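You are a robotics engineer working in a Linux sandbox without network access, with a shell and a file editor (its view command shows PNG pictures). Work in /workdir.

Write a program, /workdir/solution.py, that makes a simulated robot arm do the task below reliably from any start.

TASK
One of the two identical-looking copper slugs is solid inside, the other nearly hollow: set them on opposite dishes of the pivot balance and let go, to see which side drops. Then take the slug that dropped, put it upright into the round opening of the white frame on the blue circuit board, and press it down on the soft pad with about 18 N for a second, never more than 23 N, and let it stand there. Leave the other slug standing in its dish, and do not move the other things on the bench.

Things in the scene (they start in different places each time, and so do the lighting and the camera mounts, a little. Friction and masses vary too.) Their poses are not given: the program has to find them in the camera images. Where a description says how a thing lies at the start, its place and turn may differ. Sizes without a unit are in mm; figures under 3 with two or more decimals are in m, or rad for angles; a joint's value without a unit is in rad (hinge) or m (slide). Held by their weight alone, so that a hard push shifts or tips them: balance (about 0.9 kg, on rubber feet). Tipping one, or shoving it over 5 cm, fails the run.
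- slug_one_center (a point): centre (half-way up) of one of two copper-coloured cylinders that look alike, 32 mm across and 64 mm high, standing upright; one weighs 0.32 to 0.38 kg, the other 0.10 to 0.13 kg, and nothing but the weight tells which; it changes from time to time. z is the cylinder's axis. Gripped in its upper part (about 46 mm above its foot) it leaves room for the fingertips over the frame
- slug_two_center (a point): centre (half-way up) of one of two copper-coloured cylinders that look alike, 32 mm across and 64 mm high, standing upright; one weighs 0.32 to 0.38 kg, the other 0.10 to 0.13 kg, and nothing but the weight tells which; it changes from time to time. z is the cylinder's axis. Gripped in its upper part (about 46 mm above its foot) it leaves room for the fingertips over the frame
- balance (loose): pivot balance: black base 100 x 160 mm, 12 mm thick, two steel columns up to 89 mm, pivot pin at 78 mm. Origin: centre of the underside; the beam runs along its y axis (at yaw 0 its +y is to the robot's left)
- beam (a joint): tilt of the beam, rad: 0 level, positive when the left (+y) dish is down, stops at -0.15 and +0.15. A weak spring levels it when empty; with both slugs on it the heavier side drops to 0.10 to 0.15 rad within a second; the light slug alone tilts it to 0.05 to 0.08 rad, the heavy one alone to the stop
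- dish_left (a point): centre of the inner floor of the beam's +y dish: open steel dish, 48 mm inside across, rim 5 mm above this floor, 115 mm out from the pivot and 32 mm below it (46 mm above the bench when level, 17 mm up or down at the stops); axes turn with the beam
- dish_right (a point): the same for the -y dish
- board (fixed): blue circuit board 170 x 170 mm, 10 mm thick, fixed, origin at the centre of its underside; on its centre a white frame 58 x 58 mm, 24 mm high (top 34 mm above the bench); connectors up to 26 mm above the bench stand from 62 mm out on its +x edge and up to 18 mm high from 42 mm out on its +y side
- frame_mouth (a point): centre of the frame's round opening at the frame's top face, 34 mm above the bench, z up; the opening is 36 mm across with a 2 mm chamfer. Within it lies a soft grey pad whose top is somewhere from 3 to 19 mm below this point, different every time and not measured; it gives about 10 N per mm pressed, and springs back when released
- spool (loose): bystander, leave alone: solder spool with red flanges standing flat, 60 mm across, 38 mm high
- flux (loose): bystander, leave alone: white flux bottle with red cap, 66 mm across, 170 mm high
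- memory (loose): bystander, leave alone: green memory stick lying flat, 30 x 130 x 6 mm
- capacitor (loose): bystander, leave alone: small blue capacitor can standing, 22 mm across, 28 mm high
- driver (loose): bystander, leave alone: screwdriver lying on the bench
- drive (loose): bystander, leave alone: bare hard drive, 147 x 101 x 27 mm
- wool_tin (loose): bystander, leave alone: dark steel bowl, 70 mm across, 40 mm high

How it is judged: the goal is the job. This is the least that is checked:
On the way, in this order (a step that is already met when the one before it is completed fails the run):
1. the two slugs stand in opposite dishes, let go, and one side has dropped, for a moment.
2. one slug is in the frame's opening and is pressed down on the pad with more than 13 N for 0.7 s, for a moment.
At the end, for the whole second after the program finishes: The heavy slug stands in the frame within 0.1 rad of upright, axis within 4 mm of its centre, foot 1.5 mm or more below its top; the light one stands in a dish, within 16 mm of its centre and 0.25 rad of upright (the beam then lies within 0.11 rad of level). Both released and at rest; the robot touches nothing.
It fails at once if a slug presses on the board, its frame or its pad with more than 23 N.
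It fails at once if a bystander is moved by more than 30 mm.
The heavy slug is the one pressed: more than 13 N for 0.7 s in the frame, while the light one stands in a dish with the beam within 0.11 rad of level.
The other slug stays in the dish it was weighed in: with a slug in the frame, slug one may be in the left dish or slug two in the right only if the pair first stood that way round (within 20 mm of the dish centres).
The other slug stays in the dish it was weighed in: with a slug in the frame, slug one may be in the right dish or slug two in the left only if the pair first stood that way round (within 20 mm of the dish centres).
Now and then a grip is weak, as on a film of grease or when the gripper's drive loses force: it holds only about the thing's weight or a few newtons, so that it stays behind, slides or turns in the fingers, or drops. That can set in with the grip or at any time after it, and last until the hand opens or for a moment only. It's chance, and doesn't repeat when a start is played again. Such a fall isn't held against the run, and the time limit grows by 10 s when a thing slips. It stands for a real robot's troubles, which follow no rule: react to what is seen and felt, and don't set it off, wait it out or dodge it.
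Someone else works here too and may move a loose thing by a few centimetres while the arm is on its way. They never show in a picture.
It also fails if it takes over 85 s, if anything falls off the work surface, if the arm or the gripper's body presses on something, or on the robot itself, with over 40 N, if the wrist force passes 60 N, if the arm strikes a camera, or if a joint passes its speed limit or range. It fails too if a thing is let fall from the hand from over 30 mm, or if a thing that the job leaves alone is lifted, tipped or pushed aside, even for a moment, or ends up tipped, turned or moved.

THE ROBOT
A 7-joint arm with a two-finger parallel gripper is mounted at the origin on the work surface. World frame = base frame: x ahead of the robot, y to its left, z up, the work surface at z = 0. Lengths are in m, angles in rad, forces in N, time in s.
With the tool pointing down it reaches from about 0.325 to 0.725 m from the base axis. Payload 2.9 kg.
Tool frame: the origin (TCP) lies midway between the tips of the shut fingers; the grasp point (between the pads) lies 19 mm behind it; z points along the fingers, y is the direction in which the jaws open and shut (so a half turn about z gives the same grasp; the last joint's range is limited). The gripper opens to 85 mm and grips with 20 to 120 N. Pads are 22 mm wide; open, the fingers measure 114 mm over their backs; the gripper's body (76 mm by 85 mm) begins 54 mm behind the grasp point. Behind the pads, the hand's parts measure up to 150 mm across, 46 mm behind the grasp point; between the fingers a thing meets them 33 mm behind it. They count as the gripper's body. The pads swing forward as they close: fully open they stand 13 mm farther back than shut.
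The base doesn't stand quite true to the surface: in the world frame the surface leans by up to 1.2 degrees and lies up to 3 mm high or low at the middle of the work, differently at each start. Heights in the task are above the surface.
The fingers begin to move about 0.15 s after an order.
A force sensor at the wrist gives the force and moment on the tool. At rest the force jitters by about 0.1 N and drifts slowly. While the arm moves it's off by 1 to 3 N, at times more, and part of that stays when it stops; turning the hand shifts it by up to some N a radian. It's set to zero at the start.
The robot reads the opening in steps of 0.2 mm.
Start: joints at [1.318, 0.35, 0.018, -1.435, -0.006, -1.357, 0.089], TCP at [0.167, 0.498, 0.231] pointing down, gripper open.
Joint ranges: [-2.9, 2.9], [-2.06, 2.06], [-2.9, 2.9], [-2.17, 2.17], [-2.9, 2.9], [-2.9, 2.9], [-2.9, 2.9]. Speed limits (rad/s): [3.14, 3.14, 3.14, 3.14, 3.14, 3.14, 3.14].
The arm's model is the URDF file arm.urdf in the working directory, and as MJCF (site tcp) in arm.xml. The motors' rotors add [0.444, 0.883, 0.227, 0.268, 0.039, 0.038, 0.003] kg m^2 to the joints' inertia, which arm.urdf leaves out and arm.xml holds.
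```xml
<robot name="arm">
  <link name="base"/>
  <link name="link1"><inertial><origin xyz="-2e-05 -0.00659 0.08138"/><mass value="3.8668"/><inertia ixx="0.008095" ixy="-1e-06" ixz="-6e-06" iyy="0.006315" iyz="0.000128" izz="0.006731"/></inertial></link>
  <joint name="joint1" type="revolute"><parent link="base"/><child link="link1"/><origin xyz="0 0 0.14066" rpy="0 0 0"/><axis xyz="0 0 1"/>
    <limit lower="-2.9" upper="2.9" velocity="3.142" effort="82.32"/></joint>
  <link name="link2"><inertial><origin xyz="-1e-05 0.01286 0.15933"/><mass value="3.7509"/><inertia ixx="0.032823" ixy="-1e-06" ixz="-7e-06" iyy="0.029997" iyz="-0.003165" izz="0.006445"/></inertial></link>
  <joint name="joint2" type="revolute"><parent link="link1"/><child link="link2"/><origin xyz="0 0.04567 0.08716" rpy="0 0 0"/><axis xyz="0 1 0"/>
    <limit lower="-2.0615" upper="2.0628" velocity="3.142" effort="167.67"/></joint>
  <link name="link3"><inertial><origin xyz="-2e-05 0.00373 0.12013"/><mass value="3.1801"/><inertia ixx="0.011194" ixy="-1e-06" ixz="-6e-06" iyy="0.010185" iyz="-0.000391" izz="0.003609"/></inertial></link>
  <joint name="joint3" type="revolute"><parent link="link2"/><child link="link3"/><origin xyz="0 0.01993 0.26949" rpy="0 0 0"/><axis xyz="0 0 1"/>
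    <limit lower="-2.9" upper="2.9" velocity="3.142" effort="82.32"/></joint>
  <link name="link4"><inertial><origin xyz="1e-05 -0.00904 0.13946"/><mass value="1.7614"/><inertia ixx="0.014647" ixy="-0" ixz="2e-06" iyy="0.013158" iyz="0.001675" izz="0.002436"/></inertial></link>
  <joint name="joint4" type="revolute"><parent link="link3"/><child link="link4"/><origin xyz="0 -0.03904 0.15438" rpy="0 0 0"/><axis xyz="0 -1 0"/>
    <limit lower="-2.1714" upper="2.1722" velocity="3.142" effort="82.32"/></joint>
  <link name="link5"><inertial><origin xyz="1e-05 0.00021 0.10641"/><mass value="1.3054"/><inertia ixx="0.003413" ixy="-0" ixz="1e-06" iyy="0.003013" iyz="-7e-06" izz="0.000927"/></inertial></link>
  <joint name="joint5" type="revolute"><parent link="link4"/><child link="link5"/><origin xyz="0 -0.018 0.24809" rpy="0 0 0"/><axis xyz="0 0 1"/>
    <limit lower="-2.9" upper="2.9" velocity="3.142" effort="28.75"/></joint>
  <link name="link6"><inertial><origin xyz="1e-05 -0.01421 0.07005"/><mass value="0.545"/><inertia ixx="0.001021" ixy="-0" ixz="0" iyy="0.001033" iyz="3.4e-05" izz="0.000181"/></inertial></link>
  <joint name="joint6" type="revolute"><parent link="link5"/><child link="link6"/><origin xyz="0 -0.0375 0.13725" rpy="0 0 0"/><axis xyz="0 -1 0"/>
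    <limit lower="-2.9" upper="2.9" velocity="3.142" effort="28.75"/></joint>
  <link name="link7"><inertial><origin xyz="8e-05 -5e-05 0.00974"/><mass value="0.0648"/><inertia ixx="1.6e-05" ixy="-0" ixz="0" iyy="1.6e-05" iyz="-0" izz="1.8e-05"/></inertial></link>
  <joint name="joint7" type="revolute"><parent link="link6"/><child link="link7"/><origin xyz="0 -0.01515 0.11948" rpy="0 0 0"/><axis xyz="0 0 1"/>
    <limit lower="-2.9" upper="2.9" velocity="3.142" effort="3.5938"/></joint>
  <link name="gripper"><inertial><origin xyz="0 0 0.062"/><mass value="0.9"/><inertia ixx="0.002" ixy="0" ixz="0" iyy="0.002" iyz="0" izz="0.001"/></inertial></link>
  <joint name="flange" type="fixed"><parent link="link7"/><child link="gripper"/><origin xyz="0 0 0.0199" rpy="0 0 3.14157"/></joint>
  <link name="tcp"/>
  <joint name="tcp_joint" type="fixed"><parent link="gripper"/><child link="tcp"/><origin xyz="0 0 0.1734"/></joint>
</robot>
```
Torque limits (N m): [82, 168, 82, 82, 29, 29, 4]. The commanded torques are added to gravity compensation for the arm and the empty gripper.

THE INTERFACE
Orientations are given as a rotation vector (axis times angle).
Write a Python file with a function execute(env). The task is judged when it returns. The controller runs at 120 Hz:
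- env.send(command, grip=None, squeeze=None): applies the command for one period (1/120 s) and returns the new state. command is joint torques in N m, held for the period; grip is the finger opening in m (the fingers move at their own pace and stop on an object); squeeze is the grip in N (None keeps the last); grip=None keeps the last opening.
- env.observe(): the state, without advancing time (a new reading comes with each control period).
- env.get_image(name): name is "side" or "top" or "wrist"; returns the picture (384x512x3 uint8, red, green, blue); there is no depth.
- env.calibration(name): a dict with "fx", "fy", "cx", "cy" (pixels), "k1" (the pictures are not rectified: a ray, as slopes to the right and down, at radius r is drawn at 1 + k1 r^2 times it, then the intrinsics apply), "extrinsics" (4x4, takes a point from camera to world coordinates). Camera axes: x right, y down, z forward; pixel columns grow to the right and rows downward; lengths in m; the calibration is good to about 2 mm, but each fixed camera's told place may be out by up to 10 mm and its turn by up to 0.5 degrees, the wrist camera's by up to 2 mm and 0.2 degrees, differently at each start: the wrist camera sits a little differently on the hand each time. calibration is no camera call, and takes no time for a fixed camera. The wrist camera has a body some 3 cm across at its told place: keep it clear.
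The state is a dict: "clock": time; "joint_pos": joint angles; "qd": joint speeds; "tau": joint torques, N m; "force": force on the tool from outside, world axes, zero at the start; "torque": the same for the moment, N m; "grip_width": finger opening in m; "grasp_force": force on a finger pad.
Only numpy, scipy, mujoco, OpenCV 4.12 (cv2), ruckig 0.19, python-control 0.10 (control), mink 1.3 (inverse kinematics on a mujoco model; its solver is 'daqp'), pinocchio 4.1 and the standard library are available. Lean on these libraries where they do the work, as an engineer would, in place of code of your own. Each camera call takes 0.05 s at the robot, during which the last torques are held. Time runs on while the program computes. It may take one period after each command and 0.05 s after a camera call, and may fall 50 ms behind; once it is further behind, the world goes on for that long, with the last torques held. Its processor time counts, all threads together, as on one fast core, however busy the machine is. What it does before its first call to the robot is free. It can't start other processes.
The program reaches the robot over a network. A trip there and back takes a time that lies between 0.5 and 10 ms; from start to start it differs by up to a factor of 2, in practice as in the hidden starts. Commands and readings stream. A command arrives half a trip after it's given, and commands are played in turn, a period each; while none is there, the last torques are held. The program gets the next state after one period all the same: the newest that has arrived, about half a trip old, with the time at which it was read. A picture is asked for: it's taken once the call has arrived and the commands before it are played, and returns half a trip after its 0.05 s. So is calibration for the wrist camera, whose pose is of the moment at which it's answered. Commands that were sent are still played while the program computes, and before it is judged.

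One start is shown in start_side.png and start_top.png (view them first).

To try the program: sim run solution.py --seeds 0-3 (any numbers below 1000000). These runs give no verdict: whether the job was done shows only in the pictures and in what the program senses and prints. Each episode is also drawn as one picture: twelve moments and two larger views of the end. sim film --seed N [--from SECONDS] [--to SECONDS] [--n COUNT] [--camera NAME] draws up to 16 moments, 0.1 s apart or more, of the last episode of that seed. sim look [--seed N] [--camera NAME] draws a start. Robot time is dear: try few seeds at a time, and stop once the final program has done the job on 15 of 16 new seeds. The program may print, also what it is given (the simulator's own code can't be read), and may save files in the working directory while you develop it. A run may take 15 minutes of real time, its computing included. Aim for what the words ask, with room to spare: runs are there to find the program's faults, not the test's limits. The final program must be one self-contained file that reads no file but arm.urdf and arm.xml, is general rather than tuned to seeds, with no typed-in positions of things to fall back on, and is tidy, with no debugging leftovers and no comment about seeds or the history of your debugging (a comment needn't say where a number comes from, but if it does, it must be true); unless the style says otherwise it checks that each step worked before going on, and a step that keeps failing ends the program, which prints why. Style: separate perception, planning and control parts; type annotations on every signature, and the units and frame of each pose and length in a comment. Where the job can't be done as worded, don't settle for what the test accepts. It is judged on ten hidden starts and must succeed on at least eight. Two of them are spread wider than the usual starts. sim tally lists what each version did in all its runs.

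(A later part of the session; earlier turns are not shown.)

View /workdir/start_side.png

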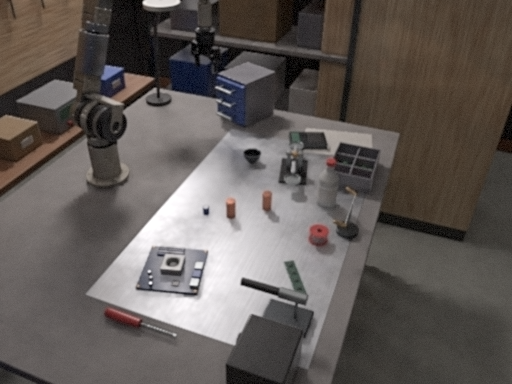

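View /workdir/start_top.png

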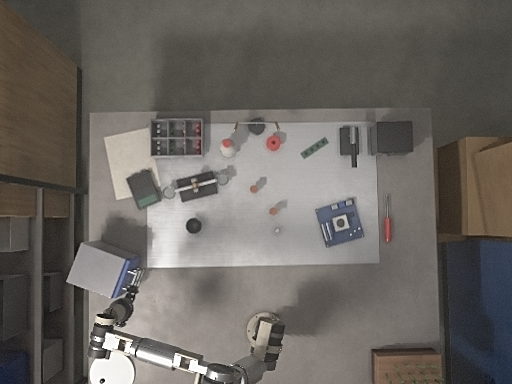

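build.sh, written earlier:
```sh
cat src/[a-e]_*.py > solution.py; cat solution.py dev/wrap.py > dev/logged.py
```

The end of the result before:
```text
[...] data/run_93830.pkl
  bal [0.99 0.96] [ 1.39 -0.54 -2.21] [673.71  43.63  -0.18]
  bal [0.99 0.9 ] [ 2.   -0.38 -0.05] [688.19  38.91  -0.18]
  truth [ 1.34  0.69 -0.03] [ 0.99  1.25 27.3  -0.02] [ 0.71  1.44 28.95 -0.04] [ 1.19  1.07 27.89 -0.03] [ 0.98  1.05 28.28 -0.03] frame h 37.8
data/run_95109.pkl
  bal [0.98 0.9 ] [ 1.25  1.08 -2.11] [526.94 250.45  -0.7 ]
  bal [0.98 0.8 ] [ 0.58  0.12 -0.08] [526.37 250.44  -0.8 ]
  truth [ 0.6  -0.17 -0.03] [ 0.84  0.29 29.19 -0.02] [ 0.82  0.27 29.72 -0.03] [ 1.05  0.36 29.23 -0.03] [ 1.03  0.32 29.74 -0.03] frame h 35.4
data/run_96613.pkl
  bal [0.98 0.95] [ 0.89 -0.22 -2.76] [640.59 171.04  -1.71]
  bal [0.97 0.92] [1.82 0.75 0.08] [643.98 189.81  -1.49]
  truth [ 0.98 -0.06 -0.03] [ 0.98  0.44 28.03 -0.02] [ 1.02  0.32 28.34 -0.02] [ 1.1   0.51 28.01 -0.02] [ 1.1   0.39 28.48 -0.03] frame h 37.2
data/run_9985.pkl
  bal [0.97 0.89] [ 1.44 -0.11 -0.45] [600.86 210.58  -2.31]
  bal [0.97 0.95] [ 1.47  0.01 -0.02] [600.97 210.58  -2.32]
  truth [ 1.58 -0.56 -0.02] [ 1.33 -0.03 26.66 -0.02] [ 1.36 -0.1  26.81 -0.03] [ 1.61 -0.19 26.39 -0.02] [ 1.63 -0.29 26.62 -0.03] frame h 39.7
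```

```bash
cd /workdir && cat src/a_head.py src/b_perc.py
```

```bash
cd /workdir && cat src/c_plan.py src/d_ctrl.py
```

```bash
cd /workdir && cat src/e_task.py; cat build.sh; cat dev/wrap.py
```

```text
"""Weigh two copper slugs on a pivot balance, then press the heavy one into the board's frame.

The file has four parts: PERCEPTION (pictures -> poses), PLANNING (poses -> hand stances and
paths), CONTROL (paths -> joint torques) and TASK (the steps, their checks and retries).

Units are m, rad, s and N. A pose is a 4x4 matrix that takes points from the thing's own frame to
the world (= robot base) frame, unless its comment names another frame. Tool frame: origin at the
TCP, z along the fingers, y along the jaws' travel; the wrist camera sits on its +x side.
"""
from __future__ import annotations

from collections import Counter, deque
from dataclasses import dataclass
from enum import Enum
from itertools import product
from typing import Any, Callable, Sequence

import cv2
import mink
import mujoco
import numpy as np
import ruckig
from scipy.optimize import least_squares

Array = np.ndarray
Pose = np.ndarray

# Sizes of the things, m. Heights are above the bench, along its normal.
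SLUG_RADIUS, SLUG_LENGTH = 0.016, 0.064
BASE_SIZE = (0.100, 0.160, 0.012)       # the balance's base along its own x, y, z
PIVOT_HEIGHT, COLUMN_HEIGHT = 0.078, 0.089
DISH_OUT, DISH_BELOW = 0.115, 0.032     # a dish's floor from the pivot, in the beam's frame
DISH_RADIUS = 0.024
BEAM_STOP = 0.15                        # rad
FRAME_SIZE = (0.058, 0.058, 0.024)
FRAME_TOP = 0.034
PAD_DEPTHS = (0.003, 0.019)             # least and greatest depth of the pad under the frame's top
BOTTLE_RADIUS, BOTTLE_HEIGHT = 0.033, 0.170

# The hand, m, tool frame.
GRASP_BACK = 0.019                      # the grasp point lies this far behind the TCP
GRIP_HEIGHT = 0.048                     # of the grasp point above a gripped slug's foot
PAD_HALF_WIDTH, FINGER_THICKNESS = 0.011, 0.015
CAMERA_SEAT = np.array([0.066, -0.010, -0.143])
UP = np.array([0.0, 0.0, 1.0])


class StepFailed(Exception):
    """A step did not work; the message says why."""


def pose(position: Sequence[float] = (0, 0, 0), turn: Sequence[float] = (0, 0, 0)) -> Pose:
    """Pose from a position (m) and a rotation vector (rad), both in the parent frame."""
    matrix = np.eye(4)
    matrix[:3, :3] = cv2.Rodrigues(np.array(turn, float))[0]
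    matrix[:3, 3] = position
    return matrix


def apply(frame: Pose, points: Array) -> Array:
    """Points (m) given in `frame`, expressed in its parent frame."""
    return np.asarray(points) @ frame[:3, :3].T + frame[:3, 3]


def tilt_towards(axis: Array) -> Array:
    """Rotation vector (rad) of the shortest turn that takes +z onto the unit vector `axis`."""
    normal = np.cross(UP, axis)
    size = float(np.linalg.norm(normal))
    return normal * (np.arctan2(size, axis[2]) / size) if size > 1e-9 else np.zeros(3)


def angle_between(a: Array, b: Array) -> float:
    """Angle (rad) between two unit vectors."""
    return float(np.arccos(np.clip(a @ b, -1.0, 1.0)))


def heading(frame: Pose) -> float:
    """Direction (rad, about world z) of a pose's x axis."""
    return float(np.arctan2(frame[1, 0], frame[0, 0]))


def gap(a: Array, b: Array) -> float:
    """Horizontal distance (m) between two world points."""
    return float(np.linalg.norm(a[:2] - b[:2]))


@dataclass
class Bench:
    """The work surface as a plane in the world frame."""
    normal: Array   # unit vector
    anchor: Array   # m, a point on the surface

    def height_of(self, point: Array) -> float:
        """Height (m) of a world point above the surface."""
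        return float((point - self.anchor) @ self.normal)

    def point(self, xy: Array, height: float) -> Array:
        """World point (m) with the given world x, y that lies `height` (m) above the surface."""
        rise = (height - (xy[:2] - self.anchor[:2]) @ self.normal[:2]) / self.normal[2]
        return np.array([xy[0], xy[1], self.anchor[2] + rise])

    def upright(self, xy: Array, height: float, yaw: float = 0.0) -> Pose:
        """Pose at `point(xy, height)` with z along the normal, turned by `yaw` (rad) about it."""
        return pose(self.point(xy, height), tilt_towards(self.normal)) @ pose(turn=(0, 0, yaw))


def dish_pose(balance: Pose, side: int, dip: float) -> Pose:
    """Pose of the floor of the left (+1) or right (-1) dish when that side is `dip` rad down."""
    beam = pose((0, 0, PIVOT_HEIGHT), (-side * dip, 0, 0))
    return balance @ beam @ pose((0, side * DISH_OUT, -DISH_BELOW))


def fingertip_depth(opening: float) -> float:
    """Tool z (m) of the fingertips at a finger opening (m): they swing back as they open."""
    return -0.013 * (max(opening, 0.0) / 0.085) ** 2.5


# ======================================================================================
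# PERCEPTION. A slug's pose has its origin at the centre of its foot and z along its axis.
# ======================================================================================

def ring(radius: float, height: float) -> Array:
    """Points (m, slug frame) on a circle about the slug's axis."""
    angles = np.linspace(0, 2 * np.pi, 32, endpoint=False)
    return np.column_stack([radius * np.cos(angles), radius * np.sin(angles), [height] * 32])


# A slug as the camera sees it, faceted and bevelled: a little slimmer than its nominal size.
SLUG_FACE = np.vstack([ring(0.0157, SLUG_LENGTH - 0.001), ring(0.0147, SLUG_LENGTH)])
SLUG_HULL = np.vstack([SLUG_FACE, ring(0.0153, 0.0015), ring(0.0142, 0.0)])
SLUG_TOP = np.array([0.0, 0.0, SLUG_LENGTH])


def box_corners(low: Sequence[float], high: Sequence[float]) -> Array:
    """The eight corners of an axis-aligned box, in the frame and unit of its bounds."""
    return np.array(np.meshgrid(*zip(low, high))).reshape(3, -1).T


def white_balanced(image: Array) -> Array:
    """The picture as floats, with the lighting's tint taken out of its near-grey parts."""
    samples = image[::8, ::8].reshape(-1, 3) + 1.0
    tints = samples / samples.mean(axis=1, keepdims=True)
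    greys = tints[(np.ptp(tints, axis=1) < 0.2) & (samples.mean(axis=1) > 50)]
    tint = np.median(greys, axis=0) if len(greys) > 100 else np.ones(3)
    return image.astype(np.float32) / tint.astype(np.float32)


class View:
    """One picture with its camera model and the colour measures that the detectors use."""

    def __init__(self, image: Array, calibration: dict[str, Any]) -> None:
        self.camera: Pose = np.array(calibration["extrinsics"])
        self.to_camera: Pose = np.linalg.inv(self.camera)
        self.focal = np.array([calibration["fx"], calibration["fy"]])       # px
        self.centre = np.array([calibration["cx"], calibration["cy"]])      # px
        self.k1 = float(calibration["k1"])
        self.hidden = np.zeros(image.shape[:2], np.uint8)                   # 1 where disregarded
        red, green, blue = cv2.split(white_balanced(image))
        self.grey = (red + green + blue) / 3
        self.warmth = red - blue
        self.saturation = self.warmth / (self.grey + 15)
        # 0 for red, about 0.3 for copper, about 0.6 for brass
        self.hue = cv2.blur(green - blue, (3, 3)) / np.maximum(cv2.blur(self.warmth, (3, 3)), 1)
        tinted = (self.saturation > 0.2) & (self.hue < 0.47)
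        glaring = (image[..., 0] > 238) & (image[..., 2] < 205)     # red is clipped: looks yellow
        self.copper = ((tinted | glaring) & (self.hue > 0.13)).astype(np.uint8)

    def project(self, points: Array) -> Array:
        """Pixels of world points (m)."""
        local = apply(self.to_camera, points)
        slopes = local[..., :2] / np.maximum(local[..., 2:], 1e-3)
        stretch = 1 + self.k1 * np.minimum((slopes ** 2).sum(-1, keepdims=True), 2.0)
        return slopes * stretch * self.focal + self.centre

    def hit(self, pixel: Array, bench: Bench, height: float) -> Array:
        """World point (m) seen at `pixel` that lies `height` (m) above the bench."""
        drawn = slopes = (pixel - self.centre) / self.focal
        for _ in range(4):
            slopes = drawn / (1 + self.k1 * slopes @ slopes)
        ray, eye = self.camera[:3, :3] @ np.append(slopes, 1), self.camera[:3, 3]
        return eye + ray * (height - bench.height_of(eye)) / (ray @ bench.normal)

    def silhouette(self, points: Array) -> Array:
        """Mask of the convex hull of world points (m)."""
        mask = np.zeros_like(self.hidden)
        hull = cv2.convexHull(np.round(self.project(points) * 8).astype(np.int32))
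        return cv2.fillConvexPoly(mask, hull, 1, shift=3)

    def hide(self, points: Array, margin: int = 0) -> None:
        """Disregard the convex hull of world points (m) and `margin` px around it."""
        self.hidden |= cv2.dilate(self.silhouette(points), np.ones((2 * margin + 1,) * 2, np.uint8))

    def hide_hand(self, tool: Pose, opening: float) -> None:
        """Disregard what the hand covers, given the TCP's pose and the finger opening (m)."""
        tip, inner, width = fingertip_depth(opening), opening / 2, PAD_HALF_WIDTH + 0.002
        pad = box_corners((-width, inner - 0.002, tip - 0.045),
                          (width, inner + FINGER_THICKNESS + 0.003, tip + 0.003))
        links = np.vstack([box_corners((-0.019, inner + 0.002, tip - 0.050),
                                       (0.019, inner + 0.028, tip - 0.040)),
                           box_corners((-0.019, 0.006, -0.105), (0.019, 0.075, -0.098))])
        body = box_corners((-0.038, -0.045, -0.120), (0.030, 0.045, -0.098))
        for part in (pad, links, pad * (1, -1, 1), links * (1, -1, 1), body):
            self.hide(apply(tool, part))

    def sample(self, field: Array, pixels: Array) -> Array:
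        """Values of `field` at a 2-D array of pixels; NaN where outside the picture or hidden."""
        known = np.where(self.hidden, np.float32(np.nan), field.astype(np.float32))
        return cv2.remap(known, pixels.astype(np.float32), None, cv2.INTER_LINEAR,
                         borderMode=cv2.BORDER_CONSTANT, borderValue=np.nan)


class PlanView:
    """A view resampled on a square grid in a plane parallel to the bench."""

    def __init__(self, view: View, bench: Bench, centre: Array, half: float, height: float,
                 cell: float) -> None:
        """`centre` is world x, y; `half` the grid's half width, `height` above the bench; in m."""
        self.view, self.cell = view, cell
        steps = np.arange(-half, half, cell)
        local = np.stack([*np.meshgrid(steps, steps, indexing="ij"),
                          np.zeros((len(steps), len(steps)))], axis=-1)
        self.points = apply(bench.upright(centre, height), local)       # m, world
        self.pixels = view.project(self.points)

    def of(self, field: Array) -> Array:
        """The picture-sized `field` on the grid."""
        return self.view.sample(field, self.pixels)

    def ring_mean(self, grid: Array, inner: float, outer: float) -> Array:
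        """Mean of `grid` between two distances (m) from each cell."""
        reach = int(outer / self.cell)
        radius = np.hypot(*np.mgrid[-reach:reach + 1, -reach:reach + 1]) * self.cell
        kernel = ((radius >= inner) & (radius <= outer)).astype(np.float32)
        return cv2.filter2D(np.nan_to_num(grid).astype(np.float32), -1, kernel / kernel.sum())

    def within(self, centre: Array, near: float, far: float) -> Array:
        """Mask of the cells between two horizontal distances (m) from a world point."""
        distance = np.linalg.norm(self.points[..., :2] - centre[:2], axis=-1)
        return (distance >= near) & (distance <= far)


def peak(grid: Array) -> tuple[int, int]:
    """Index of a grid's largest value."""
    row, column = np.unravel_index(np.argmax(grid), grid.shape)
    return int(row), int(column)


def trace_outline(corners: Array, count: int = 120) -> tuple[Array, Array]:
    """Even marks on the convex hull of pixels: their weights on `corners`, and outward normals."""
    hull = cv2.convexHull(corners.astype(np.float32), returnPoints=False).ravel()
    ends = np.roll(hull, -1)
    sides = corners[ends] - corners[hull]
    lengths = np.linalg.norm(sides, axis=1) + 1e-9
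    marks = np.linspace(0, lengths.sum(), count, endpoint=False) + 1e-6
    side = np.searchsorted(np.cumsum(lengths), marks)
    left = (np.cumsum(lengths)[side] - marks) / lengths[side]
    mix = np.zeros((count, len(corners)))
    mix[np.arange(count), hull[side]], mix[np.arange(count), ends[side]] = left, 1 - left
    return mix, sides[side][:, ::-1] * (1, -1) / lengths[side, None]


def fit_outline(view: View, field: Array, least_step: float, shape: Callable[[Array], Array],
                spread: Sequence[float], reaches: Sequence[float]) -> tuple[Array, float]:
    """Fit the outline of a convex body to the edges where `field` falls from inside to outside.

    `shape` maps parameters to the body's world points (m). The parameters start at zero and are
    believed to lie within about `spread` of it. Each round seeks edges within one of `reaches`
    (px). Returns the parameters and the share of the visible outline that lies on an edge.
    """
    scale, values, support = np.array(spread), np.zeros(len(spread)), 0.0
    for reach in reaches:
        mix, normals = trace_outline(view.project(shape(values * scale)))

        def outline(trial: Array) -> Array:
            return view.project(mix @ shape(trial * scale))

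        offsets = np.arange(-reach - 1.5, reach + 1.75, 0.5)
        start = outline(values)
        profiles = view.sample(field, start[:, None] + offsets[:, None] * normals[:, None])
        falls, offsets = profiles[:, :-6] - profiles[:, 6:], offsets[3:-3]
        visible = np.isfinite(falls[:, len(offsets) // 2])
        falls = np.nan_to_num(falls)
        best = np.argmax(falls * (1 - 0.4 * (offsets / reach) ** 2), axis=1)
        strength = falls[np.arange(len(best)), best]
        crest = (np.maximum(falls - 0.7 * strength[:, None], 0)
                 * (abs(offsets - offsets[best, None]) <= 2) + 1e-12)
        edges = start + normals * ((crest @ offsets) / crest.sum(axis=1))[:, None]
        found = visible & (strength > least_step)
        if found.sum() < 15:
            return values * scale, 0.0
        weights = found * np.minimum(strength / (2.5 * least_step), 1)

        def misses(trial: Array) -> Array:
            return ((outline(trial) - edges) * normals).sum(axis=1)

        def residuals(trial: Array) -> Array:
            miss, tolerance = misses(trial), max(reach / 4, 0.7)
            return np.append(0.6 * weights * miss / np.hypot(1, miss / tolerance), trial)

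        values = least_squares(residuals, values, max_nfev=8, ftol=1e-3).x
        support = float((found & (abs(misses(values)) < 1.5)).sum() / visible.sum())
    return values * scale, support


def fit_block(view: View, field: Array, least_step: float, guess: Pose, size: Sequence[float],
              top: float, height_spread: float, reaches: Sequence[float]) -> tuple[Pose, float]:
    """Refine the pose of a block whose top face is `top` (m) above its origin.

    `height_spread` (m) is the doubt about the guess's height. Also returns the edge support.
< truncated lines 310-314 >
...  def moved(change: Array) -> Pose:
        return guess @ pose(change[:3], (0, 0, change[3]))

    change, support = fit_outline(view, field, least_step, lambda c: apply(moved(c), corners),
                                  (0.01, 0.01, height_spread, 0.1), reaches)
    return moved(change), support


def search_balance(plan: PlanView, bench: Bench, allowed: Array, yaws: Array) -> Pose:
    """Pose of the best match for the outline of the balance's dark base in the allowed cells."""
    light = cv2.GaussianBlur(plan.of(np.log(plan.view.grey + 10)), (3, 3), 0)
    slopes = np.stack(np.gradient(light), axis=-1)
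    slopes /= np.linalg.norm(slopes, axis=-1, keepdims=True) + 0.05
    along = np.linspace(-0.45, 0.45, 16)
    normals = np.repeat([(1, 0), (-1, 0), (0, 1), (0, -1)], len(along), axis=0)
    rim = (normals / 2 + abs(normals[:, ::-1]) * np.tile(along, 4)[:, None]) * BASE_SIZE[:2]
    cells, last = np.argwhere(allowed), len(light) - 1
    if not len(cells):
        raise StepFailed("the balance is not in sight")
    scores = []
    for yaw in yaws:
        turn = pose(turn=(0, 0, yaw))[:2, :2]
        at = np.clip(cells[:, None] + np.round(rim @ turn.T / plan.cell).astype(int), 0, last)
        rises = np.einsum("csk,sk->cs", slopes[at[..., 0], at[..., 1]], normals @ turn.T)
        scores.append(np.nansum(rises - 0.3, axis=1))   # outline in view without an edge costs
    yaw_index, cell_index = peak(np.array(scores))
    return bench.upright(plan.points[tuple(cells[cell_index])], 0.0, yaws[yaw_index])


def locate_balance(view: View, bench: Bench, guess: Pose, height_spread: float) -> Pose:
    """Pose of the balance in a wrist view that shows its hub, up to 70 mm from `guess`.

    The brass hub gives the place; shadows and reflections give the base's outline false edges,
    so that is only fitted close by. `height_spread` (m) is the doubt about the bench's height.
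    """
    plan = PlanView(view, bench, guess[:3, 3], 0.09, PIVOT_HEIGHT, 0.001)
    brass = plan.of((view.saturation > 0.2) & (view.hue > 0.47) & (view.hue < 0.9)) > 0.5
    share = plan.ring_mean(brass, 0, 0.012) * plan.within(guess[:3, 3], 0, 0.07)
    if share.max() < 0.3:
        raise StepFailed("the balance's hub is not in sight")
    hub = plan.points[brass & plan.within(plan.points[peak(share)], 0, 0.018)].mean(axis=0)
    below = hub - PIVOT_HEIGHT * bench.normal
    plan = PlanView(view, bench, below, 0.11, BASE_SIZE[2], 0.002)
    yaw = heading(search_balance(plan, bench, plan.within(below, 0, 0.003),
                                 heading(guess) + np.arange(-0.5, 0.51, 0.02)))
    balance, support = fit_block(view, -(view.grey / np.median(view.grey)) ** 2, 0.06,
                                 bench.upright(below, 0.0, yaw), BASE_SIZE, BASE_SIZE[2],
                                 height_spread, (3, 2.5))
    if support < 0.4:
        raise StepFailed(f"only {support:.0%} of the balance's outline was found")
    return balance


def search_frame(plan: PlanView, allowed: Array) -> Array:
    """World point (m) in the allowed cells that looks most like a pale block on a blue board."""
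    blue = plan.of(plan.view.saturation < -0.12)
    score = (plan.ring_mean(blue, 0.042, 0.075) - plan.ring_mean(blue, 0, 0.029)) * allowed
    if score.max() < 0.25:
        raise StepFailed("the board's frame is not in sight")
    return plan.points[peak(score)]


def locate_frame(view: View, bench: Bench, guess: Array) -> Pose:
    """Pose of the frame's mouth in a wrist view; it lies near the world point `guess` (m)."""
    plan = PlanView(view, bench, guess, 0.14, FRAME_TOP, 0.003)
    rough = search_frame(plan, plan.within(guess, 0, 0.06))
    plan = PlanView(view, bench, rough, 0.06, FRAME_TOP, 0.001)
    pale = cv2.morphologyEx((plan.of(view.saturation) > -0.12).astype(np.uint8), cv2.MORPH_OPEN,
                            np.ones((9, 9), np.uint8))
    labels = cv2.connectedComponents(pale)[1]
    cells = np.argwhere(labels == labels[len(labels) // 2, len(labels) // 2])
    (row, column), _, degrees = cv2.minAreaRect(cells.astype(np.float32))
    start = bench.upright(plan.points[round(row), round(column)], FRAME_TOP, np.radians(degrees))
    paleness = (view.grey + view.warmth) / np.median(view.grey)
    mouth, support = fit_block(view, paleness, 0.1, start, FRAME_SIZE, 0.0, 0.003, (8, 4, 2.5))
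    if support < 0.7:
        raise StepFailed(f"only {support:.0%} of the frame's outline was found")
    return mouth


def copper_share(view: View, mask: Array) -> float:
    """Share of the pixels in `mask` that are copper-coloured."""
    return float((view.copper & mask).sum() / max(mask.sum(), 1))


def slug_match(view: View, slug: Pose) -> float:
    """Overlap (0 to 1) of a slug's silhouette with the copper pixels in and around it."""
    model = view.silhouette(apply(slug, SLUG_HULL))
    seen = 1 - view.hidden
    copper = view.copper & cv2.dilate(model, np.ones((21, 21), np.uint8)) & seen
    return float((model & copper).sum() / max(((model & seen) | copper).sum(), 200))


def fit_slug(view: View, guess: Pose, spread: Sequence[float], reaches: Sequence[float],
             model: Array = SLUG_HULL) -> tuple[Pose, float]:
    """Refine a slug's pose from the outline of `model` (m, slug frame); also the edge support.

    `spread` is the doubt in the guess's own frame: x, y, z (m), then tilt about x and y (rad).
    """
    pivot = np.array([0, 0, GRIP_HEIGHT])

    def moved(change: Array) -> Pose:
        return guess @ pose(change[:3] + pivot, (change[3], change[4], 0)) @ pose(-pivot)

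    change, support = fit_outline(view, view.warmth, 6.0, lambda c: apply(moved(c), model),
                                  spread, reaches)
    return moved(change), support


def locate_standing_slug(view: View, bench: Bench, guess: Pose, radius: float,
                         height_spread: float = 0.001) -> Pose | None:
    """Pose of a slug that stands like `guess`, but up to `radius` (m) from it; None if none does.

    Only the top face is fitted: seen from above, the polished side loses its colour.
    """
    top = apply(guess, SLUG_TOP)
    plan = PlanView(view, bench, top, radius + 0.03, bench.height_of(top), 0.0015)
    warmth = plan.of(view.warmth * view.copper)
    score = plan.ring_mean(warmth, 0, SLUG_RADIUS) - plan.ring_mean(warmth, 0.017, 0.022)
    distance = np.linalg.norm(plan.points - top, axis=-1)
    nearness = (distance <= radius) * (1 - distance / 0.1)      # of two slugs, take the nearer
    start = pose(plan.points[peak(score * nearness)] - top) @ guess
    slug, support = fit_slug(view, start, (0.005, 0.005, height_spread, 1e-3, 1e-3), (5, 3, 3),
                             SLUG_FACE)
    halo = cv2.dilate(view.silhouette(apply(slug, SLUG_HULL)), np.ones((7, 7), np.uint8))
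    around = (cv2.dilate(halo, np.ones((11, 11), np.uint8)) - halo) & (1 - view.hidden)
    filled = copper_share(view, view.silhouette(apply(slug, SLUG_FACE))) > 0.6
    return slug if support > 0.4 and filled and copper_share(view, around) < 0.15 else None


def locate_lying_slug(view: View, bench: Bench, spot: Array) -> Pose | None:
    """Pose of a slug that lies on its side near the world point `spot` (m); None if none does."""
    plan = PlanView(view, bench, spot, 0.07, SLUG_RADIUS, 0.001)
    count, labels = cv2.connectedComponents((plan.of(view.copper) > 0.5).astype(np.uint8))
    if count < 2:
        return None
    patch = plan.points[labels == 1 + np.argmax(np.bincount(labels.ravel())[1:])]
    centre = patch.mean(axis=0)
    axis = np.linalg.eigh((patch - centre).T @ (patch - centre))[1][:, -1]
    start = pose(centre - axis * SLUG_LENGTH / 2, tilt_towards(axis))
    slug, _ = fit_slug(view, start, (0.01, 0.01, 0.01, 0.05, 0.05), (10, 6, 3, 3))
    if slug_match(view, slug) < 0.65:
        return None
    # The range of a slug is the least certain figure, so one that seems low is put on the bench.
    centre = apply(slug, SLUG_TOP / 2)
    if bench.height_of(centre) < SLUG_RADIUS + 0.006:
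        centre = view.hit(view.project(centre), bench, SLUG_RADIUS)
    axis = slug[:3, 2] - bench.normal * (slug[:3, 2] @ bench.normal)
    axis /= np.linalg.norm(axis)
    return pose(centre - axis * SLUG_LENGTH / 2, tilt_towards(axis))


def search_slipped_slug(view: View, tool: Pose, held: Pose) -> Pose:
    """Rough pose of a slug that has slid along, or turned about, the pads from `held` (tool frame)."""
    pads = pose((0, 0, -GRASP_BACK))
    slips = list(product(np.arange(-0.42, 0.43, 0.06), np.arange(-0.01, 0.031, 0.002)))
    guesses = [tool @ pads @ pose(turn=(0, turn, 0)) @ pose((0, 0, slide)) @ np.linalg.inv(pads)
               @ held for turn, slide in slips]
    probes, lengths = [], []
    for guess in guesses:
        corners = view.project(apply(guess, SLUG_HULL))
        mix, normals = trace_outline(corners, 40)
        probes.append([mix @ corners - 3 * normals, mix @ corners + 3 * normals])
        lengths.append(cv2.arcLength((mix @ corners).astype(np.float32), True))
    inside, outside = (view.sample(view.warmth, np.array(probes)[:, i]) for i in (0, 1))
    evidence = np.tanh((inside - outside) / 12) - np.tanh(np.maximum(outside, 0) / 25)
    return guesses[np.argmax(np.nansum(evidence, axis=1) * np.sqrt(lengths))]


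def locate_held_slug(view: View, tool: Pose, held: Pose) -> Pose | None:
    """Pose of the gripped slug in the tool frame, where it was last at `held`; None if unseen.

    The camera looks in between the pads, so the view must not have the hand blanked out.
    """
    spread = (0.0015, 0.002, 0.004, 0.005, 0.03)
    slug, support = fit_slug(view, tool @ held, spread, (6, 4, 3))
    slipped, rival = fit_slug(view, search_slipped_slug(view, tool, held), spread, (9, 6, 4, 3))
    if rival > support + 0.04:
        slug, support = slipped, rival
    seen = support > 0.5 and copper_share(view, view.silhouette(apply(slug, SLUG_FACE))) > 0.5
    return np.linalg.inv(tool) @ slug if seen else None


def locate_pair(view: View, bench: Bench, balance: Pose) -> tuple[float, list[Pose | None]]:
    """How far (rad) the left dish is down, and the slugs' poses in the left and right dish.

    The fall is read from the heights of the two top faces, which show in their apparent sizes.
    """
    dip = 0.0
    for _ in range(3):
        pair = [locate_standing_slug(view, bench, dish_pose(balance, side, side * dip), 0.02, 0.02)
                for side in (1, -1)]
        if pair[0] is None or pair[1] is None:
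            break
        left, right = (bench.height_of(apply(slug, SLUG_TOP)) for slug in pair)
        dip = float(np.clip((right - left) / (2 * DISH_OUT), -BEAM_STOP, BEAM_STOP))
    return dip, pair


def crowded_side(view: View, bench: Bench, balance: Pose) -> int:
    """The dish (+1 left, -1 right) that something may keep from sinking, or 0 for neither."""
    view.hide(apply(balance, box_corners((-0.05, -0.083, 0), (0.05, 0.083, BASE_SIZE[2]))))
    dark = (view.grey < 0.5 * np.median(view.grey)) & (view.saturation > -0.12)
    solid = dark | ((view.saturation > 0.35) & (view.hue < 0.13))       # bowl, drive; spool
    shares = {}
    for side in (1, -1):
        centre = dish_pose(balance, side, 0.0)[:3, 3]
        plan = PlanView(view, bench, centre, 0.05, 0.038, 0.002)
        around = plan.within(centre, DISH_RADIUS + 0.004, DISH_RADIUS + 0.02)
        shares[side] = np.mean(plan.of(solid)[around] > 0.5)
    side = max(shares, key=shares.get)
    return side if shares[side] > 0.01 else 0


@dataclass
class Layout:
    """Where things are, roughly, from the top camera. World frame, m."""
    balance: Pose
    frame: Array        # centre of the mouth
    slugs: list[Array]  # centres of the copper patches, the clearest first
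    bottles: list[Array]
    clutter: Array      # N x 3 points on other low things

    def shifted(self, offset: Array) -> Layout:
        """The same layout moved by `offset` (m, world)."""
        return Layout(pose(offset) @ self.balance, self.frame + offset,
                      [spot + offset for spot in self.slugs],
                      [spot + offset for spot in self.bottles], self.clutter + offset)


def table_plan(view: View, bench: Bench, height: float) -> tuple[PlanView, Array]:
    """A plan of the bench at `height` (m) above it, and the mask of the cells the arm can reach."""
    plan = PlanView(view, bench, np.array([0.45, 0.0]), 0.72, height, 0.004)
    ahead = (plan.points[..., 0] > 0.2) & (abs(plan.points[..., 1]) < 0.62)
    return plan, plan.within(np.zeros(2), 0.24, 0.79) & ahead


def find_copper(view: View, bench: Bench, height: float) -> list[Array]:
    """Centres (m, world, `height` above the bench) of slug-sized copper patches, largest first."""
    plan, reachable = table_plan(view, bench, height)
    mask = ((plan.of(view.copper) > 0.5) & reachable).astype(np.uint8)
    _, _, stats, centres = cv2.connectedComponentsWithStats(mask)
    areas = stats[:, cv2.CC_STAT_AREA] * plan.cell ** 2
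    return [plan.points[round(centres[i, 1]), round(centres[i, 0])]
            for i in np.argsort(-areas) if 2e-4 < areas[i] < 5e-3]


def find_layout(view: View, bench: Bench) -> Layout:
    """Find everything in a top picture."""
    plan, reachable = table_plan(view, bench, BASE_SIZE[2])
    brass = plan.of((view.saturation > 0.12) & (view.hue > 0.4) & (view.hue < 0.85)) > 0.5
    near_hub = cv2.dilate(brass.astype(np.uint8), np.ones((11, 11), np.uint8)) > 0
    balance = search_balance(plan, bench, reachable & near_hub, np.arange(-1.2, 1.21, 0.1))

    plan, reachable = table_plan(view, bench, FRAME_TOP)
    frame = search_frame(plan, reachable)
    grey = plan.of(view.grey)
    mat = np.nanmedian(grey[reachable])
    unlike_mat = (grey < 0.55 * mat) | (abs(plan.of(view.saturation * (1 - view.copper))) > 0.3)
    solid = cv2.erode(unlike_mat.astype(np.uint8), np.ones((3, 3), np.uint8)) > 0
    solid &= reachable & ~plan.within(balance[:3, 3], 0, 0.105) & ~plan.within(frame, 0, 0.125)
    clutter = plan.points[::3, ::3][solid[::3, ::3]]

    plan, _ = table_plan(view, bench, BOTTLE_HEIGHT)
    red = plan.of((view.saturation > 0.27) & (view.hue < 0.13)) > 0.5
    on_pale = plan.ring_mean(plan.of(view.grey), 0.02, 0.035) > 0.75 * mat
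    _, _, stats, centres = cv2.connectedComponentsWithStats(red.astype(np.uint8))
    bottles = [plan.points[round(row), round(column)]       # a cap is smaller than the spool
               for (column, row), (_, _, width, length, _) in zip(centres, stats * plan.cell)
               if min(width, length) > 0.015 and max(width, length) < 0.05
               and on_pale[round(row), round(column)]]

    slugs = [spot for spot in find_copper(view, bench, 0.75 * SLUG_LENGTH)
             if gap(spot, balance[:3, 3]) > 0.04]
    if len(slugs) < 2:
        raise StepFailed("two slugs were not found in the top picture")
    return Layout(balance, frame, slugs[:2], bottles, clutter)
```

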